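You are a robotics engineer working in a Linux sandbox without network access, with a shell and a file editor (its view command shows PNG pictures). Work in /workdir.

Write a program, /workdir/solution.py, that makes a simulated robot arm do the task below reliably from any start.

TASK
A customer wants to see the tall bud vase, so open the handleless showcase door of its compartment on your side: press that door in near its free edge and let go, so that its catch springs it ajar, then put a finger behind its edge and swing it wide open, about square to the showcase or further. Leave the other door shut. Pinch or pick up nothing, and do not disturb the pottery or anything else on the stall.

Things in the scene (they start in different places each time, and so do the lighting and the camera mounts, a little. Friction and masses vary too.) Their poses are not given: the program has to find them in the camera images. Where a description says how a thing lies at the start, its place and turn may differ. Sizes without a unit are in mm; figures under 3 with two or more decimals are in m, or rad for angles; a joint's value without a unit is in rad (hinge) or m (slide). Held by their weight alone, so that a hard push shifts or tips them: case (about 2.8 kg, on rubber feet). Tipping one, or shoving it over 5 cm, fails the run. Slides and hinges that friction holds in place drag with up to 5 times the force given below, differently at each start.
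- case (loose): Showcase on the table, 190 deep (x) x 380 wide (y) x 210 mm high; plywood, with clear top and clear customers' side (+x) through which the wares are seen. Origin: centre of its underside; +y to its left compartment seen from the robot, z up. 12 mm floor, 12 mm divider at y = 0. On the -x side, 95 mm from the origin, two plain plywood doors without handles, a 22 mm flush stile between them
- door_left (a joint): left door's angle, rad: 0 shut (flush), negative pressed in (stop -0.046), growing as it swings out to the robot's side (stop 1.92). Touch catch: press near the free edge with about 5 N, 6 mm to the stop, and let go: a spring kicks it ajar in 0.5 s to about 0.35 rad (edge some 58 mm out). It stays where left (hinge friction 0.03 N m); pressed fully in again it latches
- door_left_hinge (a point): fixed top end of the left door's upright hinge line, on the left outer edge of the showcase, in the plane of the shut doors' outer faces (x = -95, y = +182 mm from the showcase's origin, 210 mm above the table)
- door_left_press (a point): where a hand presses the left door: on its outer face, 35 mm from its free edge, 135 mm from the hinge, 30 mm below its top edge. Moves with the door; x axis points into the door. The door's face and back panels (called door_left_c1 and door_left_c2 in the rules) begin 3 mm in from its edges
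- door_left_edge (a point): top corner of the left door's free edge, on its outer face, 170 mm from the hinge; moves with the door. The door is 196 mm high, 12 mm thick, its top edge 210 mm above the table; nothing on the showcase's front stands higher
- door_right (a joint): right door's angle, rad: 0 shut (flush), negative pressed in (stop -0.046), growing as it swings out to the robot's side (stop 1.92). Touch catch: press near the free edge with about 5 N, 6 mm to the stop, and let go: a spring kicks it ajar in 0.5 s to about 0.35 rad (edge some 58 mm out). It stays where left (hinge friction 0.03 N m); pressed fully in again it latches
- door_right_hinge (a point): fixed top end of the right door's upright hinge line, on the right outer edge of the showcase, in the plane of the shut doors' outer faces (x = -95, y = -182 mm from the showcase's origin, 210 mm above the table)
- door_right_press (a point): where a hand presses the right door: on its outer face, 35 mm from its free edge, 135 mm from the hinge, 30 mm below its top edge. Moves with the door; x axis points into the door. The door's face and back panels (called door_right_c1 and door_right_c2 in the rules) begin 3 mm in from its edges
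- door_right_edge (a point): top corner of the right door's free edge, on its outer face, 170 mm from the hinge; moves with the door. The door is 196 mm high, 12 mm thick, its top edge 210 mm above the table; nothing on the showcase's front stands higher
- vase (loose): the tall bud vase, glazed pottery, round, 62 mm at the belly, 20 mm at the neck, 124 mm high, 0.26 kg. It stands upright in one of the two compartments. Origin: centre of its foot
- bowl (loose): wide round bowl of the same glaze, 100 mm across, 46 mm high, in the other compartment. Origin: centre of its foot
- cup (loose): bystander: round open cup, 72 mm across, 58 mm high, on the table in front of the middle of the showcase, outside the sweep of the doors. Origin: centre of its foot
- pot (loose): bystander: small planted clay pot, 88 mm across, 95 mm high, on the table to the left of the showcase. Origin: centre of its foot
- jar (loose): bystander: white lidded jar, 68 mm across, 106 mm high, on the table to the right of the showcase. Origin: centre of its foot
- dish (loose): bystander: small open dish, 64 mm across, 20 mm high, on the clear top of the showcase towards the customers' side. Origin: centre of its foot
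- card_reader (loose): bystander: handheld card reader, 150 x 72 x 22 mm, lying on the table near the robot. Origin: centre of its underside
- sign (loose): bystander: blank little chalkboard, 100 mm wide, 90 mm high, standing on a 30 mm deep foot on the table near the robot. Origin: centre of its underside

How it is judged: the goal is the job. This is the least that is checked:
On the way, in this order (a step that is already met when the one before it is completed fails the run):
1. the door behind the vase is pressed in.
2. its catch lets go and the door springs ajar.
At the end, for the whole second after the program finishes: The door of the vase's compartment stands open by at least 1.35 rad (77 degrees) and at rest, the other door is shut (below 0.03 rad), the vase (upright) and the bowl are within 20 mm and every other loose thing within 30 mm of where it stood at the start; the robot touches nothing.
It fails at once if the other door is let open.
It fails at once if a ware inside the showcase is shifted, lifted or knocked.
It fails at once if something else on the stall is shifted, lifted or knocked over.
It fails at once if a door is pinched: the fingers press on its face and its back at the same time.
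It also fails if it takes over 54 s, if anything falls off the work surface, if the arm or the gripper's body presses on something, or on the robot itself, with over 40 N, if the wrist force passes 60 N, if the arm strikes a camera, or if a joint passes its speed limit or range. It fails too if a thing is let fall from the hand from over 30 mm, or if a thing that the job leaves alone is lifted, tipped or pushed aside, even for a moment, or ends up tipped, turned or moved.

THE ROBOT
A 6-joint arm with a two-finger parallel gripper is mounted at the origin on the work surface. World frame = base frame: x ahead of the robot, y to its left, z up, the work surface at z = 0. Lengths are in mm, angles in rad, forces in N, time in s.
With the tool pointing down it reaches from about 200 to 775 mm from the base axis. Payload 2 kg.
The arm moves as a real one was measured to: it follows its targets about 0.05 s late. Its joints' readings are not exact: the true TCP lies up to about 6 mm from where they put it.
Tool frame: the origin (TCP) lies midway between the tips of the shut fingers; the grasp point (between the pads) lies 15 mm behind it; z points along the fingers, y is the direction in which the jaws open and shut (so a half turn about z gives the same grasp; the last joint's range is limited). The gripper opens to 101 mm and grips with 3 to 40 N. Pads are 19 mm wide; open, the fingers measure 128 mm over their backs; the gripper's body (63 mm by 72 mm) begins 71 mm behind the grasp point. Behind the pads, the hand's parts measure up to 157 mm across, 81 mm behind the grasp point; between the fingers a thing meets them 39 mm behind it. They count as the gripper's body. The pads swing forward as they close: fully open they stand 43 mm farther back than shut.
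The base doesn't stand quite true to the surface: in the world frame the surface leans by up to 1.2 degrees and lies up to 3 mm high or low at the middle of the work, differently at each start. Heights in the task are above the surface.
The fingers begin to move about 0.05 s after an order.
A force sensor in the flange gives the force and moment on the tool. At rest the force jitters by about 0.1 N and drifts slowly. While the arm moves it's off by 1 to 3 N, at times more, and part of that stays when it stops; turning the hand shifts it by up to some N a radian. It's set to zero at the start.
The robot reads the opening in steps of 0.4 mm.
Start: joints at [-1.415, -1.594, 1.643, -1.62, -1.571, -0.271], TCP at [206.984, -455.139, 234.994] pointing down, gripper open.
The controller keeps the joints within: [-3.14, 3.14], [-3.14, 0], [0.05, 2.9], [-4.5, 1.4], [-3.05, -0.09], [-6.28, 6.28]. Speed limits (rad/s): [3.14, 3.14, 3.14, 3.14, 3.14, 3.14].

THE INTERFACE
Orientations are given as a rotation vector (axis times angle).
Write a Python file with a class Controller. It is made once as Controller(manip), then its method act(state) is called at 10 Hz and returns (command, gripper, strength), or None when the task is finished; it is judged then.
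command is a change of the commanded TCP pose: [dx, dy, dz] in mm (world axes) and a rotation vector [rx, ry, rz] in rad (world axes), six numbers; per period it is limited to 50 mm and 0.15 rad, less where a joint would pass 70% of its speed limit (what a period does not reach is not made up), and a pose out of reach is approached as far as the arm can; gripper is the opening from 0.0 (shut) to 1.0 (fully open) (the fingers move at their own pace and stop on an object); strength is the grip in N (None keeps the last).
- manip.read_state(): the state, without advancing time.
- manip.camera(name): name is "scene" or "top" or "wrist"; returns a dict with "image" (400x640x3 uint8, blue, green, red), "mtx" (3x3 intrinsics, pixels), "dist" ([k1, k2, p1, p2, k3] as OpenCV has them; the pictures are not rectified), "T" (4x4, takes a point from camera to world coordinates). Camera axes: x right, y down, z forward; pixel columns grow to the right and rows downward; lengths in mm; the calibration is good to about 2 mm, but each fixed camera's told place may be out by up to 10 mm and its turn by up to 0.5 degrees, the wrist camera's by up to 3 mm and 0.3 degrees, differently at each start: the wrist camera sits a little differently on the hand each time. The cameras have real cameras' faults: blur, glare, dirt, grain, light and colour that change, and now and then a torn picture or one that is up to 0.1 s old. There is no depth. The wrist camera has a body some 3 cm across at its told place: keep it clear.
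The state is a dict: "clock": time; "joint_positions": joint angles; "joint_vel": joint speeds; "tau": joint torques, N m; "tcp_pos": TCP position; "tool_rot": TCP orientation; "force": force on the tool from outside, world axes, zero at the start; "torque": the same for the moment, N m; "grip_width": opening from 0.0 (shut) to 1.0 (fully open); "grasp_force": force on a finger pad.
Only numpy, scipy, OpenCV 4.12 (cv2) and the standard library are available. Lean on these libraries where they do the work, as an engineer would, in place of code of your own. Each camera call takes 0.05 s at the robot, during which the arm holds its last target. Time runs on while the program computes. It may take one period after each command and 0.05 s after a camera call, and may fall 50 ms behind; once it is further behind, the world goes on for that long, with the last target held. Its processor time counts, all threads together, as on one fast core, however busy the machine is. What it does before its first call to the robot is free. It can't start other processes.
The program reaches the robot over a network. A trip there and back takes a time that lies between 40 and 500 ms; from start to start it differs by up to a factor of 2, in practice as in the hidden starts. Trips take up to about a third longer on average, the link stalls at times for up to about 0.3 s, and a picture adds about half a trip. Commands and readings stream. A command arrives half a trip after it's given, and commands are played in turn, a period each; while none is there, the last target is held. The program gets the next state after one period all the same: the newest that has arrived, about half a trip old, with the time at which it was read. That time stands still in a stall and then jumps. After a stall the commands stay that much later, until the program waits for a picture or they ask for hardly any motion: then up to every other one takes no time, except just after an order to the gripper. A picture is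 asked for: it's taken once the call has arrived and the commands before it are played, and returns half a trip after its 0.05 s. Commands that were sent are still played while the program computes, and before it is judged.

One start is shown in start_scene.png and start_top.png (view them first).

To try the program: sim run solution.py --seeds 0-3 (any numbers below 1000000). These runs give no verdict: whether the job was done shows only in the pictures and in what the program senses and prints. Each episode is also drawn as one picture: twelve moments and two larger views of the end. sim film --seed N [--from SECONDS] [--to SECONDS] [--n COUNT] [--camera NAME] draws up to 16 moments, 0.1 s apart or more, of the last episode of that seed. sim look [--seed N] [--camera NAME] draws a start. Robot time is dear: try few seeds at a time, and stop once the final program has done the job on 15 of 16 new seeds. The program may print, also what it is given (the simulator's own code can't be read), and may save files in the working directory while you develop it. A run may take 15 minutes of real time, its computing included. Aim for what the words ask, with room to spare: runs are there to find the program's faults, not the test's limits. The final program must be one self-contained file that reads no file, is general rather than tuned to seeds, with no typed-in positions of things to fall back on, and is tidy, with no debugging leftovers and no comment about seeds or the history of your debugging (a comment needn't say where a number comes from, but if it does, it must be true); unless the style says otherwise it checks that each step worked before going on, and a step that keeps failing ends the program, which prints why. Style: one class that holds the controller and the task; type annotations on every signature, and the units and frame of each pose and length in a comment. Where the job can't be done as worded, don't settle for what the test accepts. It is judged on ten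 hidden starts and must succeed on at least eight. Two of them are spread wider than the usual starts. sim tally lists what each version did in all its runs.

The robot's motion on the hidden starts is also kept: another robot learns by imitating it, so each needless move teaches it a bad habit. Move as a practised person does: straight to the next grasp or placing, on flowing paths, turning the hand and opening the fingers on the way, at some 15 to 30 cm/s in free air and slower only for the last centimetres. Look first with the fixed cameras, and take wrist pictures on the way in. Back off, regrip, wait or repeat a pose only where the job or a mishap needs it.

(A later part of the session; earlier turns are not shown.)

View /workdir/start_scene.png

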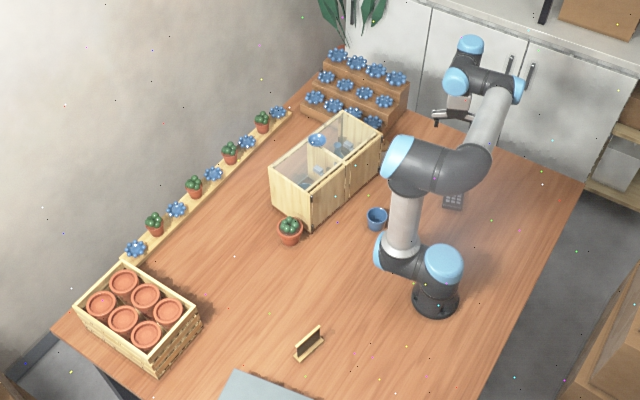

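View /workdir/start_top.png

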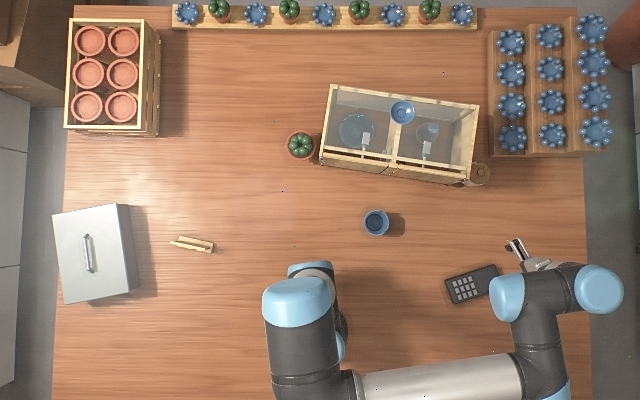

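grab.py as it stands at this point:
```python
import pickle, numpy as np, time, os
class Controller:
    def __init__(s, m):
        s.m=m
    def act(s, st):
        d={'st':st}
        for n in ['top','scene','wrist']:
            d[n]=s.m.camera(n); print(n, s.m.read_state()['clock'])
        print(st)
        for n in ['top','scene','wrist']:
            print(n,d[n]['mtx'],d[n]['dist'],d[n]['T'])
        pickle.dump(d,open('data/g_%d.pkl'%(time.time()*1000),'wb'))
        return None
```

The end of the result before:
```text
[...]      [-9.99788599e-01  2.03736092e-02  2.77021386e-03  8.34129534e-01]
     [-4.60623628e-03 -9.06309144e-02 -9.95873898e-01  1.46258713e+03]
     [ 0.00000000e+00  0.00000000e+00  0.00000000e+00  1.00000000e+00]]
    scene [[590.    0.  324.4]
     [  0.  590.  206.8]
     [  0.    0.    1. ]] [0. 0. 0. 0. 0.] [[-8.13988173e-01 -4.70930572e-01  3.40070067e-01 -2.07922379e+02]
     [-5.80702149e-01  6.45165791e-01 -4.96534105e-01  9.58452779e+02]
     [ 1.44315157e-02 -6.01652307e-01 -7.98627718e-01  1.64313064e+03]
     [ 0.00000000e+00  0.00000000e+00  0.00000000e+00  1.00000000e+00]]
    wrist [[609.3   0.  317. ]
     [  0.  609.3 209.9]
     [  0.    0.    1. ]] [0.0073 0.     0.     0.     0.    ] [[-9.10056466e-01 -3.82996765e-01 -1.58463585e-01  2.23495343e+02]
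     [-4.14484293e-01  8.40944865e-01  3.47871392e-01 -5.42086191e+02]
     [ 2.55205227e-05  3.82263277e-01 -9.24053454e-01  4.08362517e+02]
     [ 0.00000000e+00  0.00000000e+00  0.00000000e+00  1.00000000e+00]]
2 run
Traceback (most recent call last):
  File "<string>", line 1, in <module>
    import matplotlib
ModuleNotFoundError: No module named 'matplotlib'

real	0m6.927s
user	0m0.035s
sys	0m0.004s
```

```bash
cd /workdir; rm data/*; for s in $(seq 0 23); do sim run grab.py --seeds $s >/dev/null; mv data/g_*.pkl data/s$s.pkl; done; ls data pics; sim tally
cat > mont.py <<'E'
import pickle,cv2,numpy as np
D=[pickle.load(open(f'data/s{i}.pkl','rb')) for i in range(24)]
for k in range(2):
  ims=[d['top']['image'][:, :] for d in D[12*k:12*k+12]]
  cv2.imwrite(f'm_top{k}.png',np.vstack([np.hstack(ims[i*3:i*3+3]) for i in range(4)]))
ims=[d['scene']['image'] for d in D[:12]]
cv2.imwrite('m_scene.png',np.vstack([np.hstack(ims[i*3:i*3+3]) for i in range(4)]))
cv2.imwrite('w.png',D[0]['wrist']['image'])
E
python3 mont.py
```

View /workdir/m_top0.png

View /workdir/m_top1.png

View /workdir/m_scene.png

View /workdir/w.png

```text
data:
s0.pkl
s1.pkl
s10.pkl
s11.pkl
s12.pkl
s13.pkl
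s14.pkl
s15.pkl
s16.pkl
s17.pkl
s18.pkl
s19.pkl
s2.pkl
s20.pkl
s21.pkl
s22.pkl
s23.pkl
s3.pkl
s4.pkl
s5.pkl
s6.pkl
s7.pkl
s8.pkl
s9.pkl

pics:
version 1, grab.py: 26 runs, on seeds 0-23; peak wrist force 0 N, highest fall 0 mm, largest shift of a thing to be left alone 0 mm
The program as it stands hasn't run.
```

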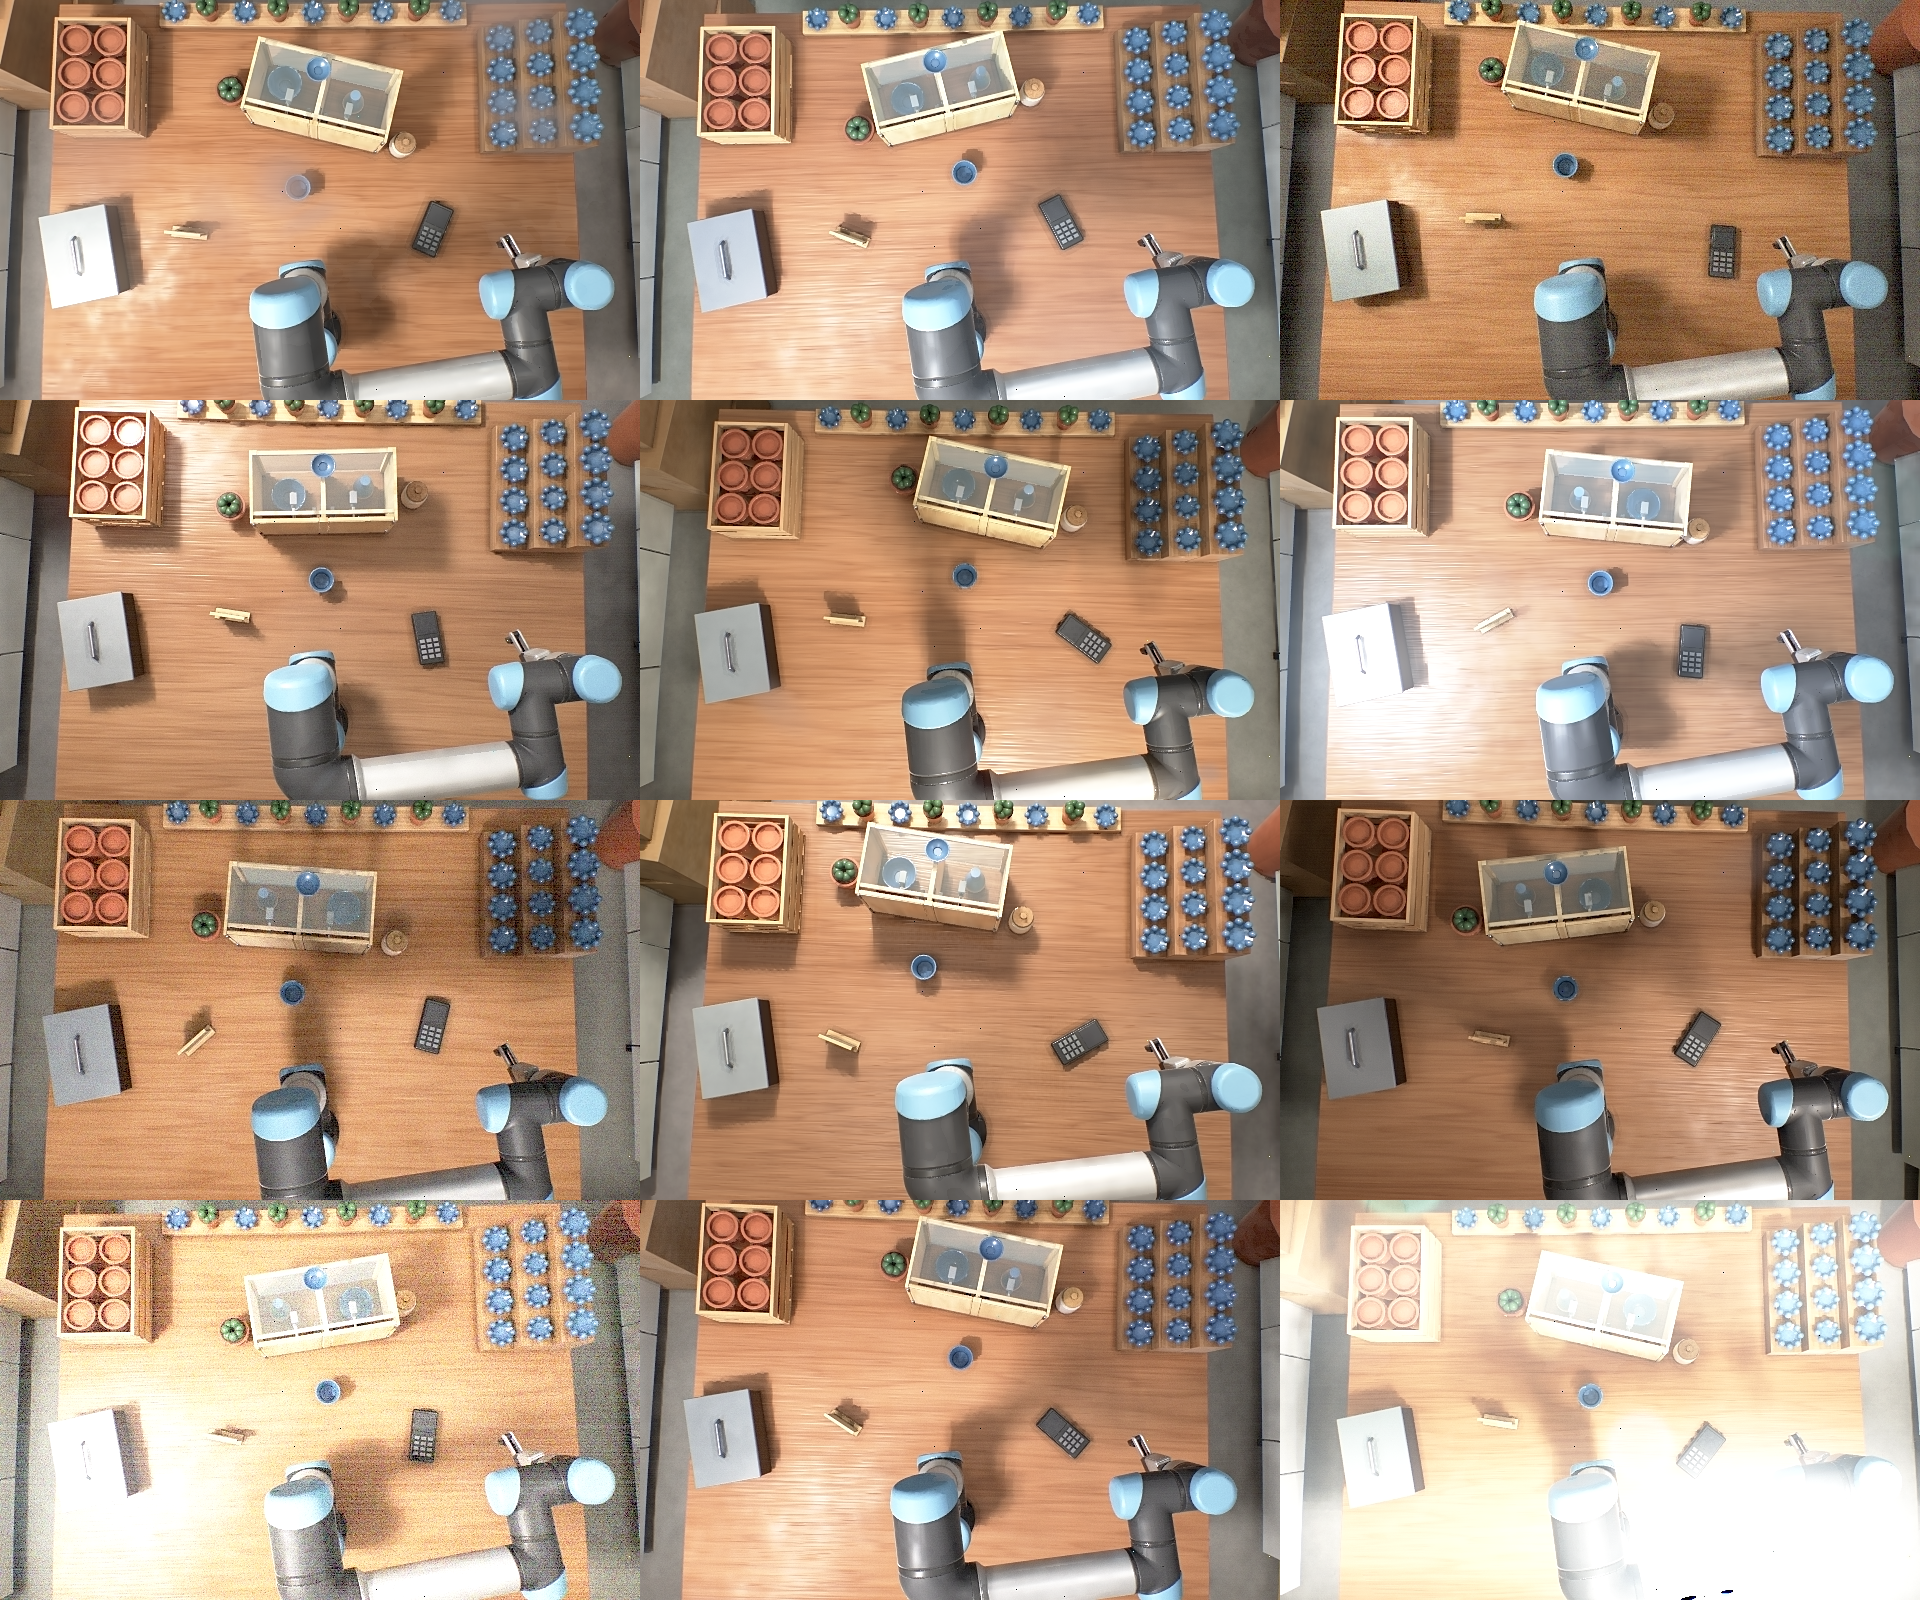

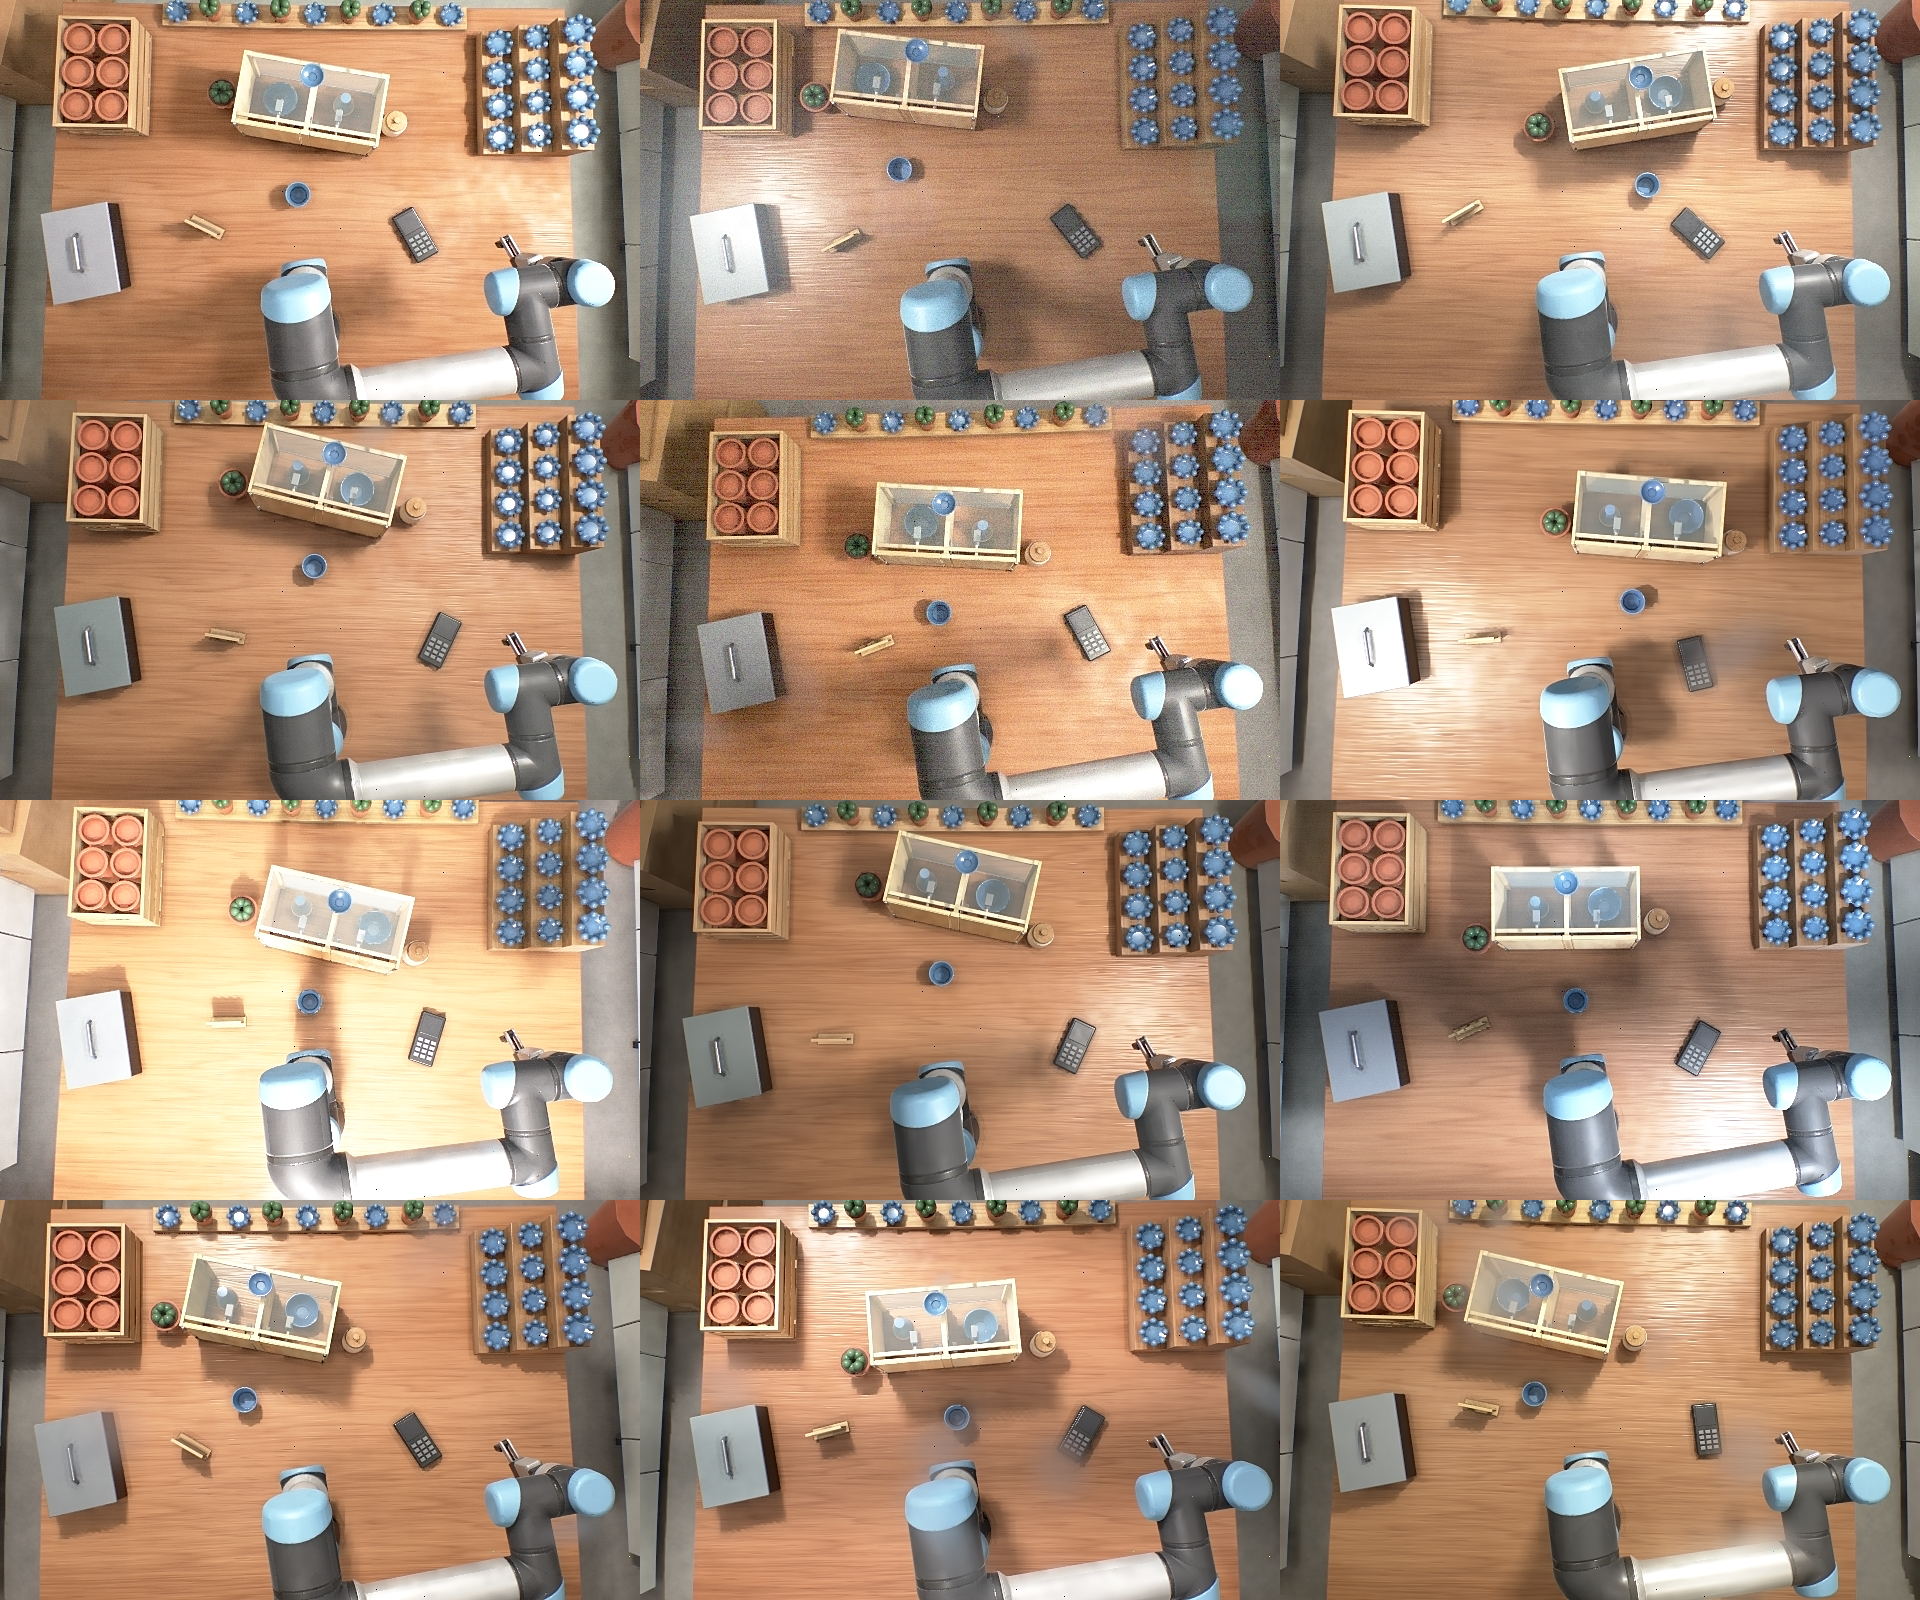

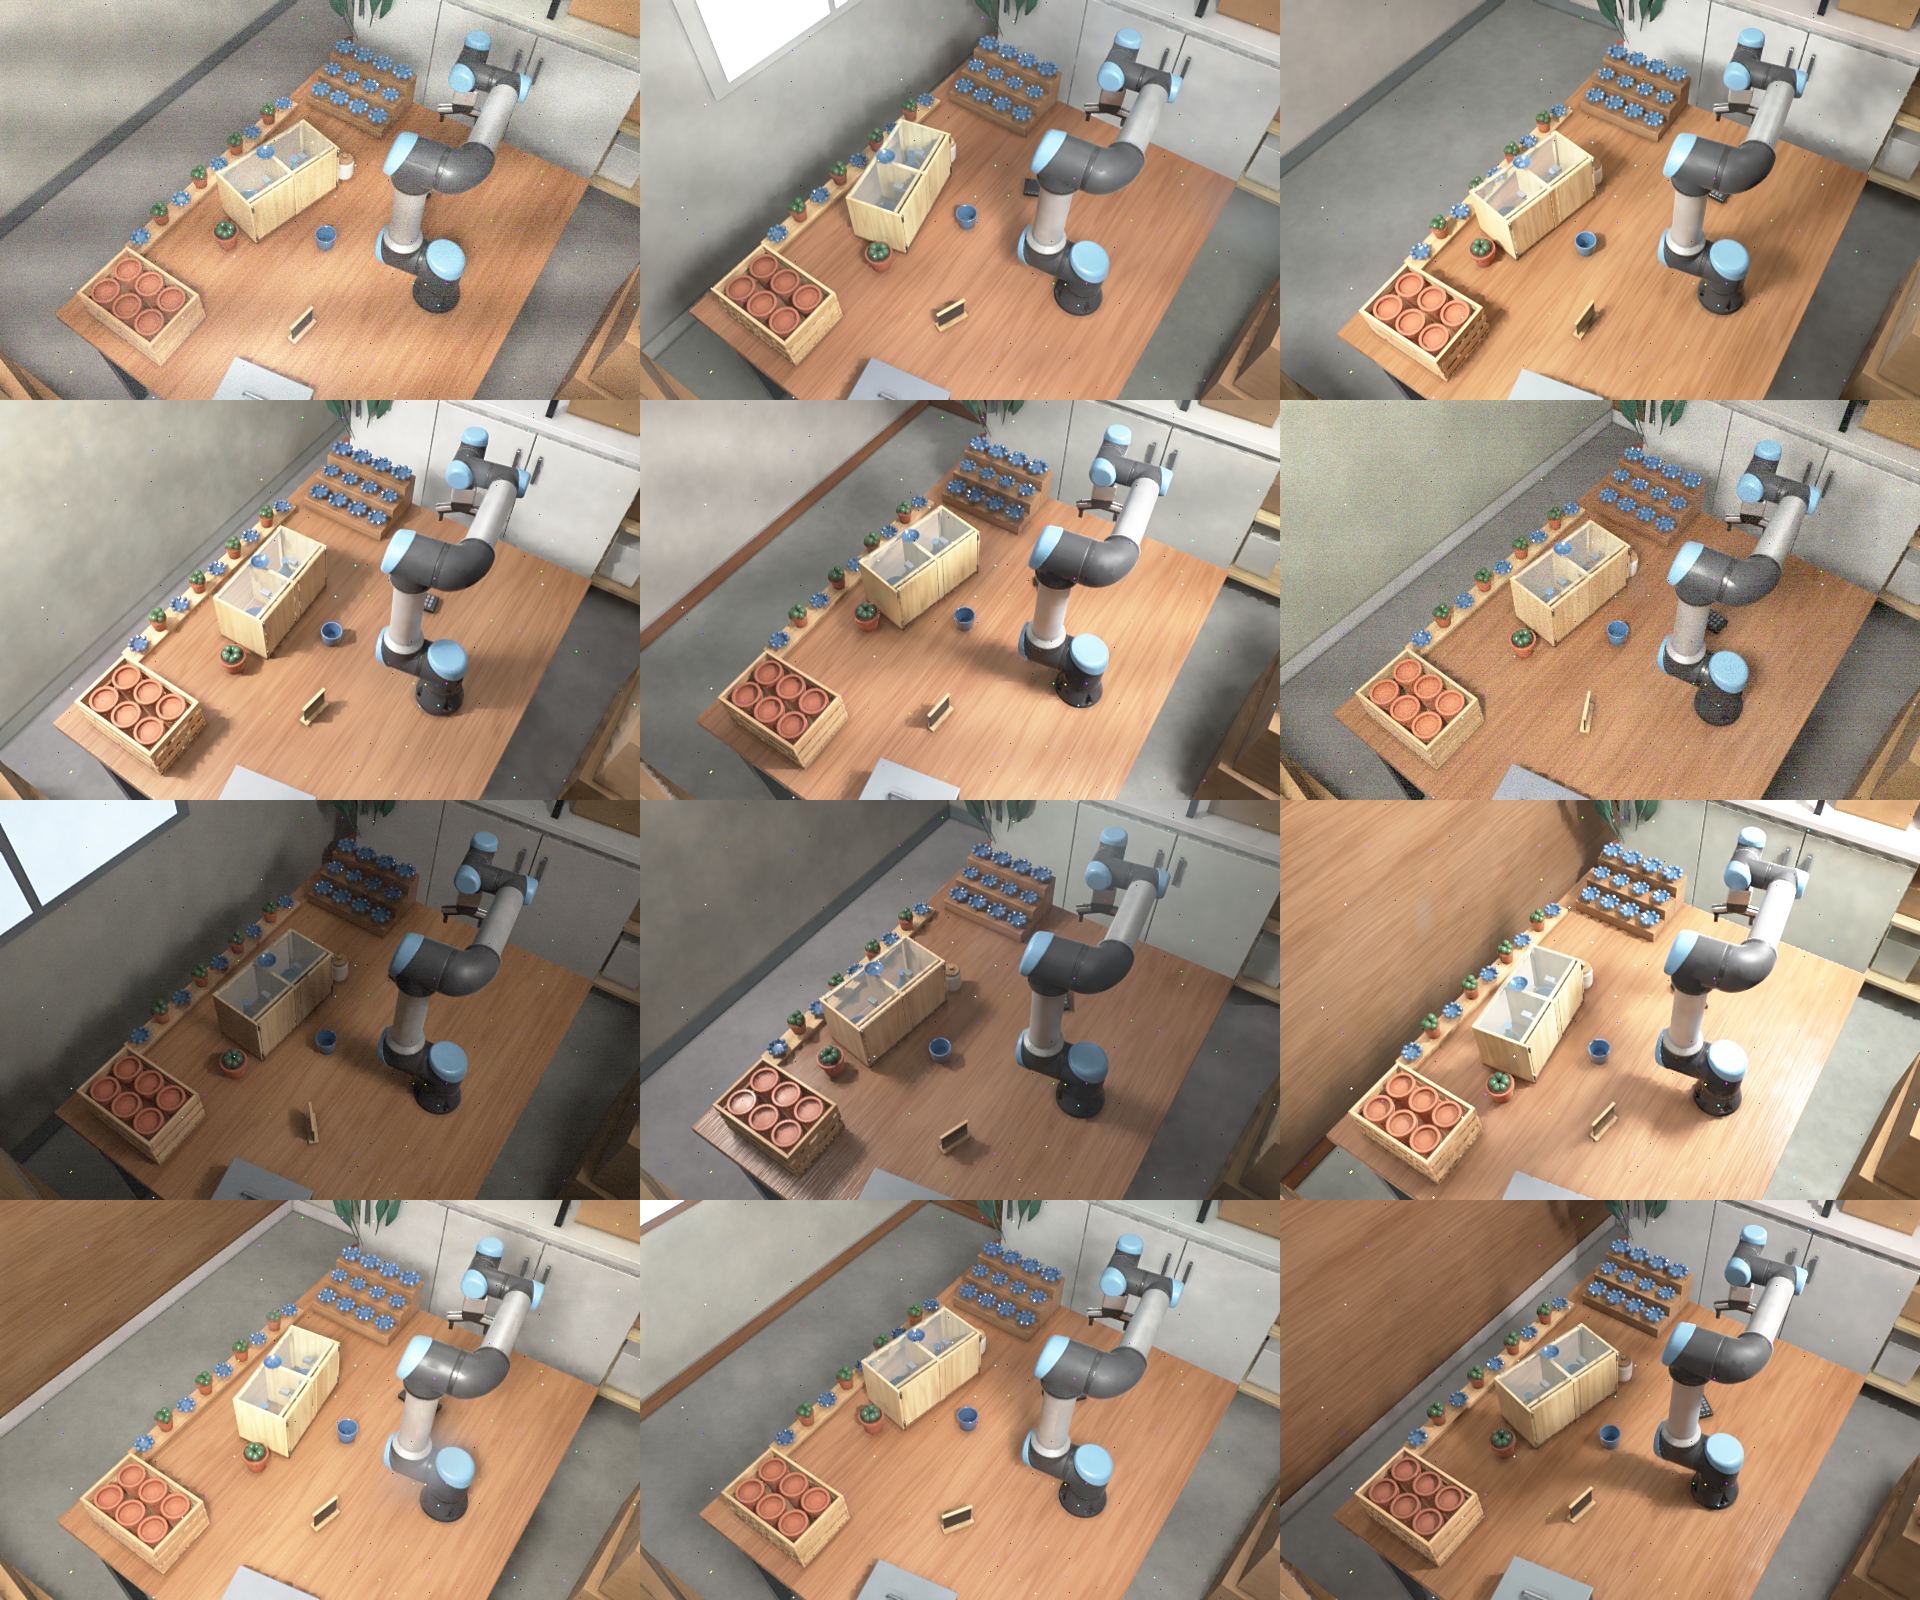

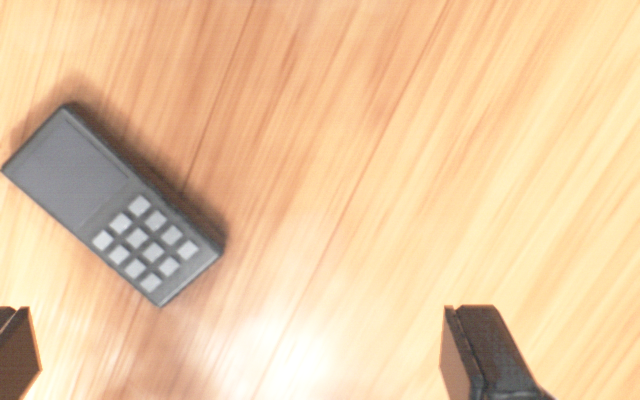

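```bash
cd /workdir; cat > z.py <<'E'
import pickle,cv2,numpy as np
from scipy.spatial.transform import Rotation as R
D=[pickle.load(open(f'data/s{i}.pkl','rb')) for i in range(24)]
a=[cv2.resize(D[i]['top']['image'][15:175,200:440],None,fx=4,fy=4,interpolation=cv2.INTER_CUBIC) for i in (3,11)]
b=[cv2.resize(D[i]['scene']['image'][105:265,160:400],None,fx=4,fy=4,interpolation=cv2.INTER_CUBIC) for i in (3,11)]
cv2.imwrite('z.png',np.vstack([np.hstack(a),np.hstack(b)]))
np.set_printoptions(precision=3,suppress=True)
for d in D[:5]:
  st=d['st'];Rt=R.from_rotvec(st['tool_rot']).as_matrix();T=d['wrist']['T']
  print(Rt.T@T[:3,:3],Rt.T@(T[:3,3]-st['tcp_pos']))
print(Rt)
E
python3 z.py
```

View /workdir/z.png

```text
[[ 0.001 -0.924 -0.382]
 [ 1.     0.001  0.   ]
 [-0.    -0.382  0.924]] [  85.984   20.961 -173.369]
[[ 0.001 -0.924 -0.382]
 [ 1.     0.001  0.   ]
 [-0.    -0.382  0.924]] [  85.984   20.96  -173.368]
[[ 0.001 -0.924 -0.382]
 [ 1.     0.001  0.   ]
 [-0.    -0.382  0.924]] [  85.985   20.966 -173.367]
[[ 0.001 -0.924 -0.382]
 [ 1.     0.001  0.   ]
 [-0.    -0.382  0.924]] [  85.984   20.967 -173.369]
[[ 0.001 -0.924 -0.382]
 [ 1.     0.001  0.   ]
 [-0.    -0.382  0.924]] [  85.983   20.96  -173.368]
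[[ 0.414 -0.91  -0.   ]
 [-0.91  -0.414 -0.   ]
 [ 0.     0.    -1.   ]]
```

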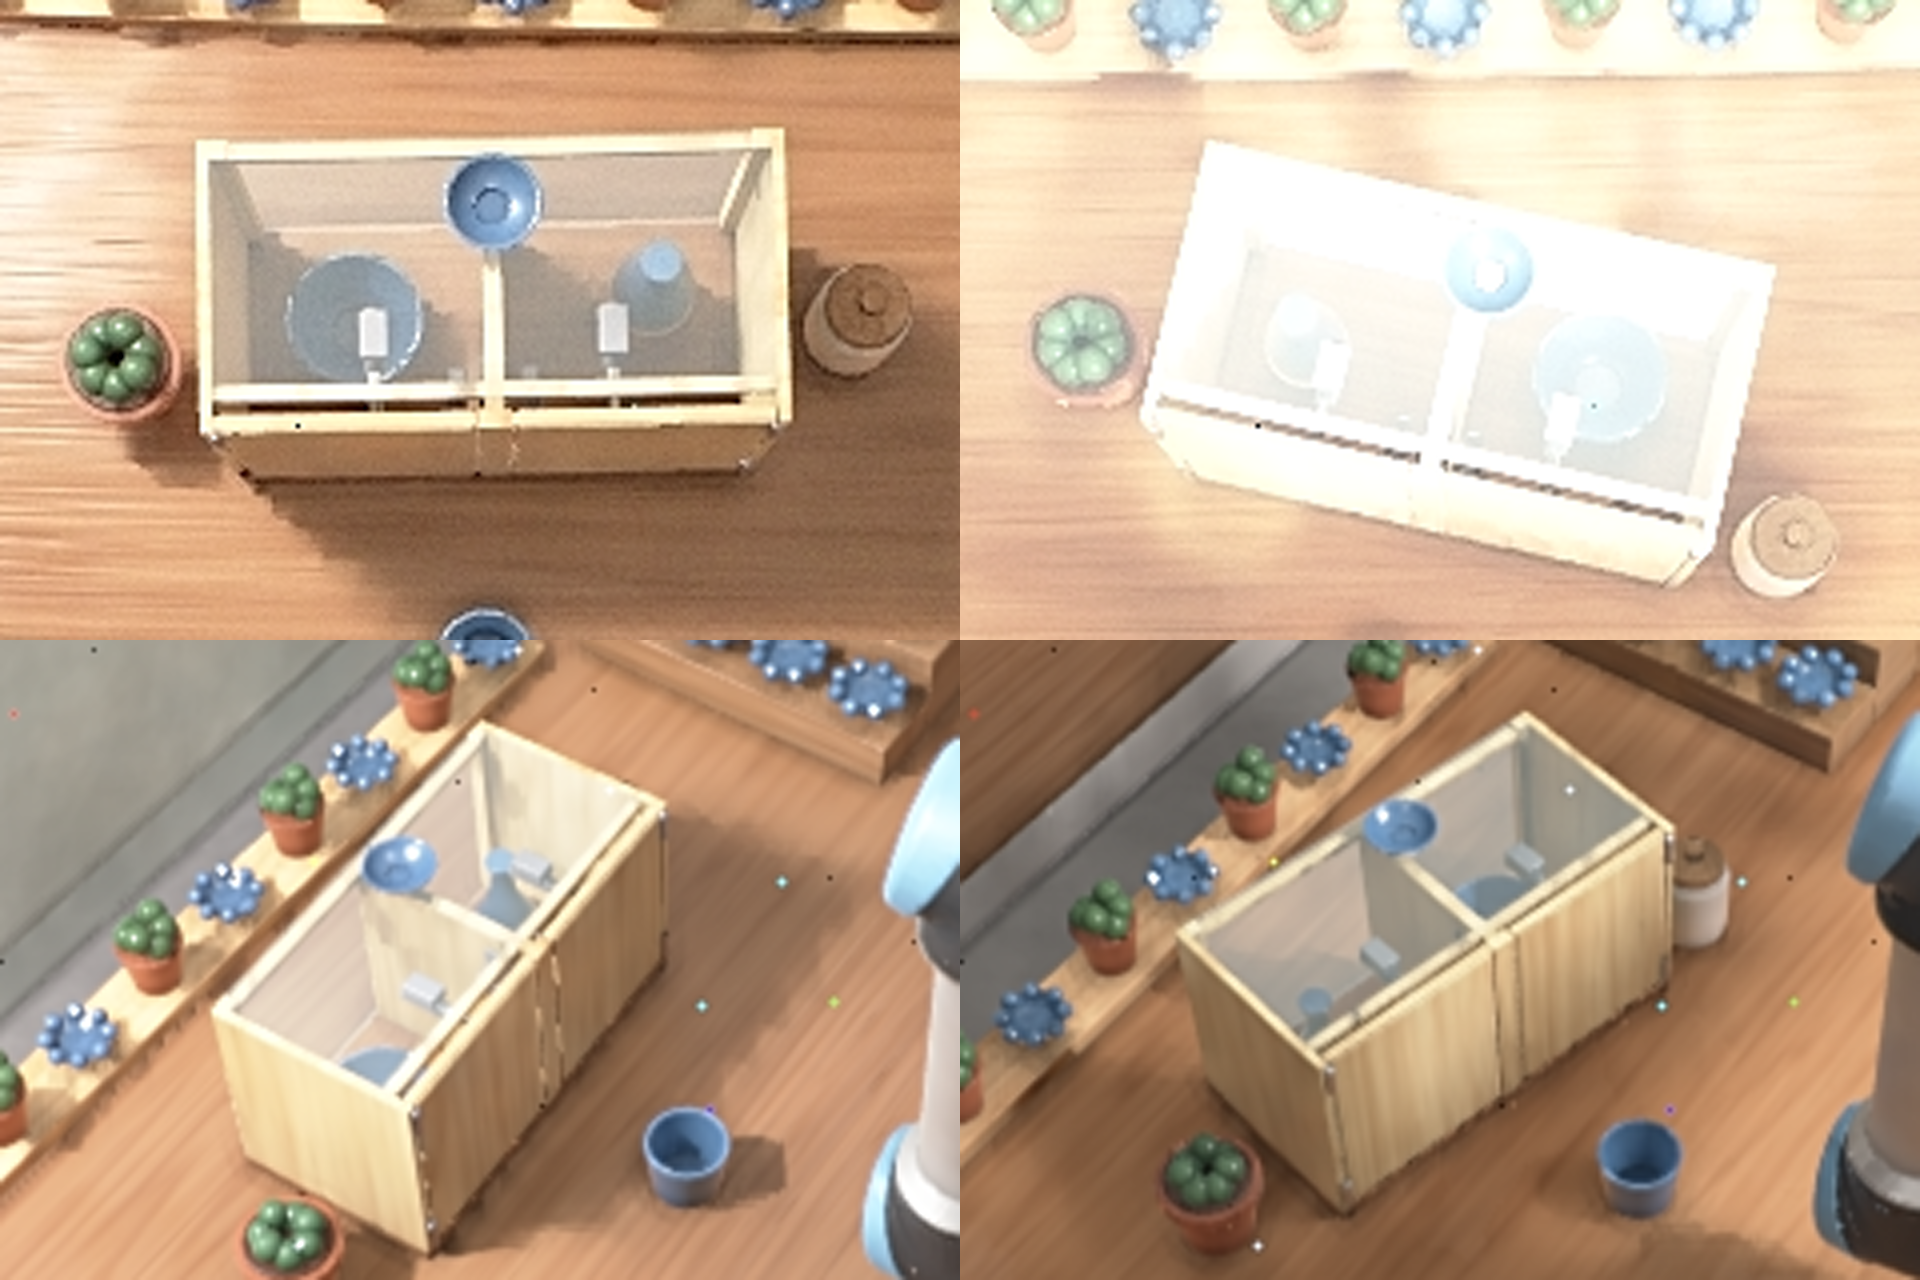

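```bash
cd /workdir; cat > per.py <<'E'
import pickle,cv2,numpy as np,time
from scipy.spatial.transform import Rotation as R
def proj(cam,P):
    T=cam['T'];p=(P-T[:3,3])@T[:3,:3]
    x=p[...,0]/p[...,2];y=p[...,1]/p[...,2];r2=x*x+y*y;k=cam['dist'];f=1+r2*(k[0]+r2*(k[1]+r2*k[4]));K=cam['mtx']
    return np.stack([K[0,0]*x*f+K[0,2],K[1,1]*y*f+K[1,2]],-1).astype(np.float32)
def ortho(cam,pose,xs,ys,z):
    X,Y=np.meshgrid(xs,ys,indexing='ij');c,s=np.cos(pose[2]),np.sin(pose[2])
    uv=proj(cam,np.stack([pose[0]+c*X-s*Y,pose[1]+s*X+c*Y,X*0+z],-1))
    return cv2.remap(cam['image'],uv,None,cv2.INTER_LINEAR)
RAILS=[(-95,95,-190,-178),(-95,95,178,190),(-95,95,-6,6),(83,95,-190,190),(-95,-83,-190,190),(-75,-63,-190,190)]
def grad(g,sat):
    gx=cv2.Sobel(g,cv2.CV_32F,1,0)/8;gy=cv2.Sobel(g,cv2.CV_32F,0,1)/8
    n=np.sqrt(gx*gx+gy*gy+sat*sat);return np.dstack([gx/n,gy/n])
def coarse(cam):
    st=3.;xs=np.arange(200,950,st);ys=np.arange(-520,520,st)
    g=ortho(cam,(0,0,0),xs,ys,210).astype(np.float32)[...,:2].mean(2)
    G=grad(g,6)
    best=[]
    u=np.arange(-70,71)*st;v=np.arange(-76,77)*st;X,Y=np.meshgrid(u,v,indexing='ij')
    for a in np.radians(np.arange(-36,36.1,1.5)):
        c,s=np.cos(a),np.sin(a);x=c*X+s*Y;y=-s*X+c*Y
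        m=np.zeros_like(x)
        for r in RAILS: m=np.maximum(m,np.clip(np.minimum(np.minimum(x-r[0],r[1]-x),np.minimum(y-r[2],r[3]-y))/st+.5,0,1))
        t=grad(m.astype(np.float32),.3)
        sc=cv2.matchTemplate(G,t,cv2.TM_CCORR)/(t*t).sum()
        i,j=np.unravel_index(sc.argmax(),sc.shape);best.append((sc[i,j],xs[i+70],ys[j+76],a))
    return max(best),np.median([b[0] for b in best])
if __name__=='__main__':
    D=[pickle.load(open(f'data/s{i}.pkl','rb')) for i in range(24)]
    acc=[];acs=[]
    for i,d in enumerate(D):
        t=time.time();b,m=coarse(d['top']);b2,m2=coarse(d['scene']);print(i,np.round(b,2),round(m,2),np.round(b2,2),round(m2,2),time.time()-t)
        acc.append(ortho(d['top'],b[1:],np.arange(130,-130,-.5),np.arange(220,-220,-.5),210))
    cv2.imwrite('avg.png',np.mean(acc,0).astype(np.uint8))
    ims=[cv2.resize(a,None,fx=.5,fy=.5) for a in acc]
    cv2.imwrite('m.png',np.vstack([np.hstack(ims[i*4:i*4+4]) for i in range(6)]))
E
python3 per.py
```

View /workdir/m.png

```text
0 [ 9.10e-01  6.47e+02 -2.20e+01 -2.60e-01] 0.12 [ 9.8e-01  6.2e+02 -2.2e+01 -2.6e-01] 0.15 0.7789640426635742
1 [9.70e-01 6.62e+02 5.00e+01 2.40e-01] 0.11 [1.01e+00 6.68e+02 5.00e+01 2.40e-01] 0.12 0.7629685401916504
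2 [ 1.04e+00  7.01e+02  3.80e+01 -2.10e-01] 0.13 [ 9.40e-01  6.77e+02  5.60e+01 -2.10e-01] 0.13 0.6093502044677734
3 [1.01e+00 6.35e+02 2.00e+00 5.00e-02] 0.11 [9.90e-01 6.38e+02 1.10e+01 5.00e-02] 0.13 0.6096596717834473
4 [ 1.01e+00  6.56e+02 -7.60e+01 -2.10e-01] 0.1 [ 1.00e+00  6.59e+02 -7.00e+01 -2.10e-01] 0.14 0.5954692363739014
5 [ 9.80e-01  6.23e+02 -5.80e+01 -1.00e-01] 0.11 [ 9.90e-01  6.29e+02 -5.50e+01 -1.00e-01] 0.14 0.5716781616210938
6 [ 9.30e-01  6.14e+02  3.20e+01 -5.00e-02] 0.1 [ 9.00e-01  6.32e+02  4.10e+01 -5.00e-02] 0.09 0.5554544925689697
7 [ 1.03e+00  6.89e+02  7.70e+01 -1.30e-01] 0.13 [ 1.07e+00  6.74e+02  8.30e+01 -1.60e-01] 0.14 0.5610113143920898
8 [8.70e-01 6.38e+02 9.20e+01 1.30e-01] 0.1 [8.2e-01 6.5e+02 8.6e+01 1.6e-01] 0.14 0.556847095489502
9 [ 8.80e-01  6.32e+02 -1.60e+01  1.30e-01] 0.11 [ 1.01e+00  6.14e+02 -1.00e+00  1.30e-01] 0.14 0.5608072280883789
10 [ 9.50e-01  6.86e+02 -7.30e+01 -1.80e-01] 0.11 [ 9.80e-01  6.92e+02 -6.70e+01 -1.80e-01] 0.14 0.5652036666870117
11 [ 7.20e-01  6.05e+02 -7.00e+00 -2.40e-01] 0.11 [ 1.09e+00  6.08e+02 -1.00e+00 -2.40e-01] 0.16 0.5680544376373291
12 [ 1.00e+00  6.17e+02  1.70e+01 -1.60e-01] 0.11 [ 9.80e-01  6.23e+02  2.00e+00 -1.60e-01] 0.13 0.564899206161499
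13 [ 9.80e-01  6.95e+02  1.31e+02 -1.30e-01] 0.11 [ 1.00e+00  6.83e+02  1.22e+02 -1.30e-01] 0.12 0.5588736534118652
14 [ 9.70e-01  6.14e+02 -9.70e+01  1.80e-01] 0.12 [ 1.09e+00  6.11e+02 -8.50e+01  1.80e-01] 0.14 0.5572690963745117
15 [ 1.01e+00  6.74e+02 -7.00e+00 -2.40e-01] 0.13 [ 1.03e+00  6.59e+02 -4.00e+00 -2.40e-01] 0.15 0.594719409942627
16 [ 9.90e-01  5.66e+02  2.60e+01 -8.00e-02] 0.11 [ 1.05e+00  5.63e+02  5.30e+01 -8.00e-02] 0.12 0.555750846862793
17 [ 9.90e-01  5.63e+02 -1.06e+02 -8.00e-02] 0.1 [ 1.03e+00  5.87e+02 -1.09e+02 -8.00e-02] 0.13 0.5662381649017334
18 [ 9.00e-01  5.51e+02 -2.80e+01 -2.10e-01] 0.11 [ 9.90e-01  5.45e+02 -2.80e+01 -2.40e-01] 0.14 0.5473241806030273
19 [ 1.05e+00  6.77e+02 -1.60e+01 -2.10e-01] 0.11 [ 1.10e+00  6.59e+02 -1.60e+01 -2.40e-01] 0.14 0.5517666339874268
20 [1.01e+00 5.93e+02 6.20e+01 3.00e-02] 0.1 [  0.89 599.    53.     0.  ] 0.12 0.5611026287078857
21 [ 1.01e+00  6.29e+02  1.34e+02 -2.10e-01] 0.12 [ 1.01e+00  6.23e+02  1.25e+02 -2.10e-01] 0.13 0.5583062171936035
22 [1.07e+00 5.54e+02 4.40e+01 8.00e-02] 0.12 [1.03e+00 5.36e+02 5.90e+01 8.00e-02] 0.14 0.6451923847198486
23 [ 9.70e-01  5.96e+02  1.37e+02 -2.10e-01] 0.11 [ 1.04e+00  5.84e+02  1.46e+02 -1.80e-01] 0.13 0.5564515590667725
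```

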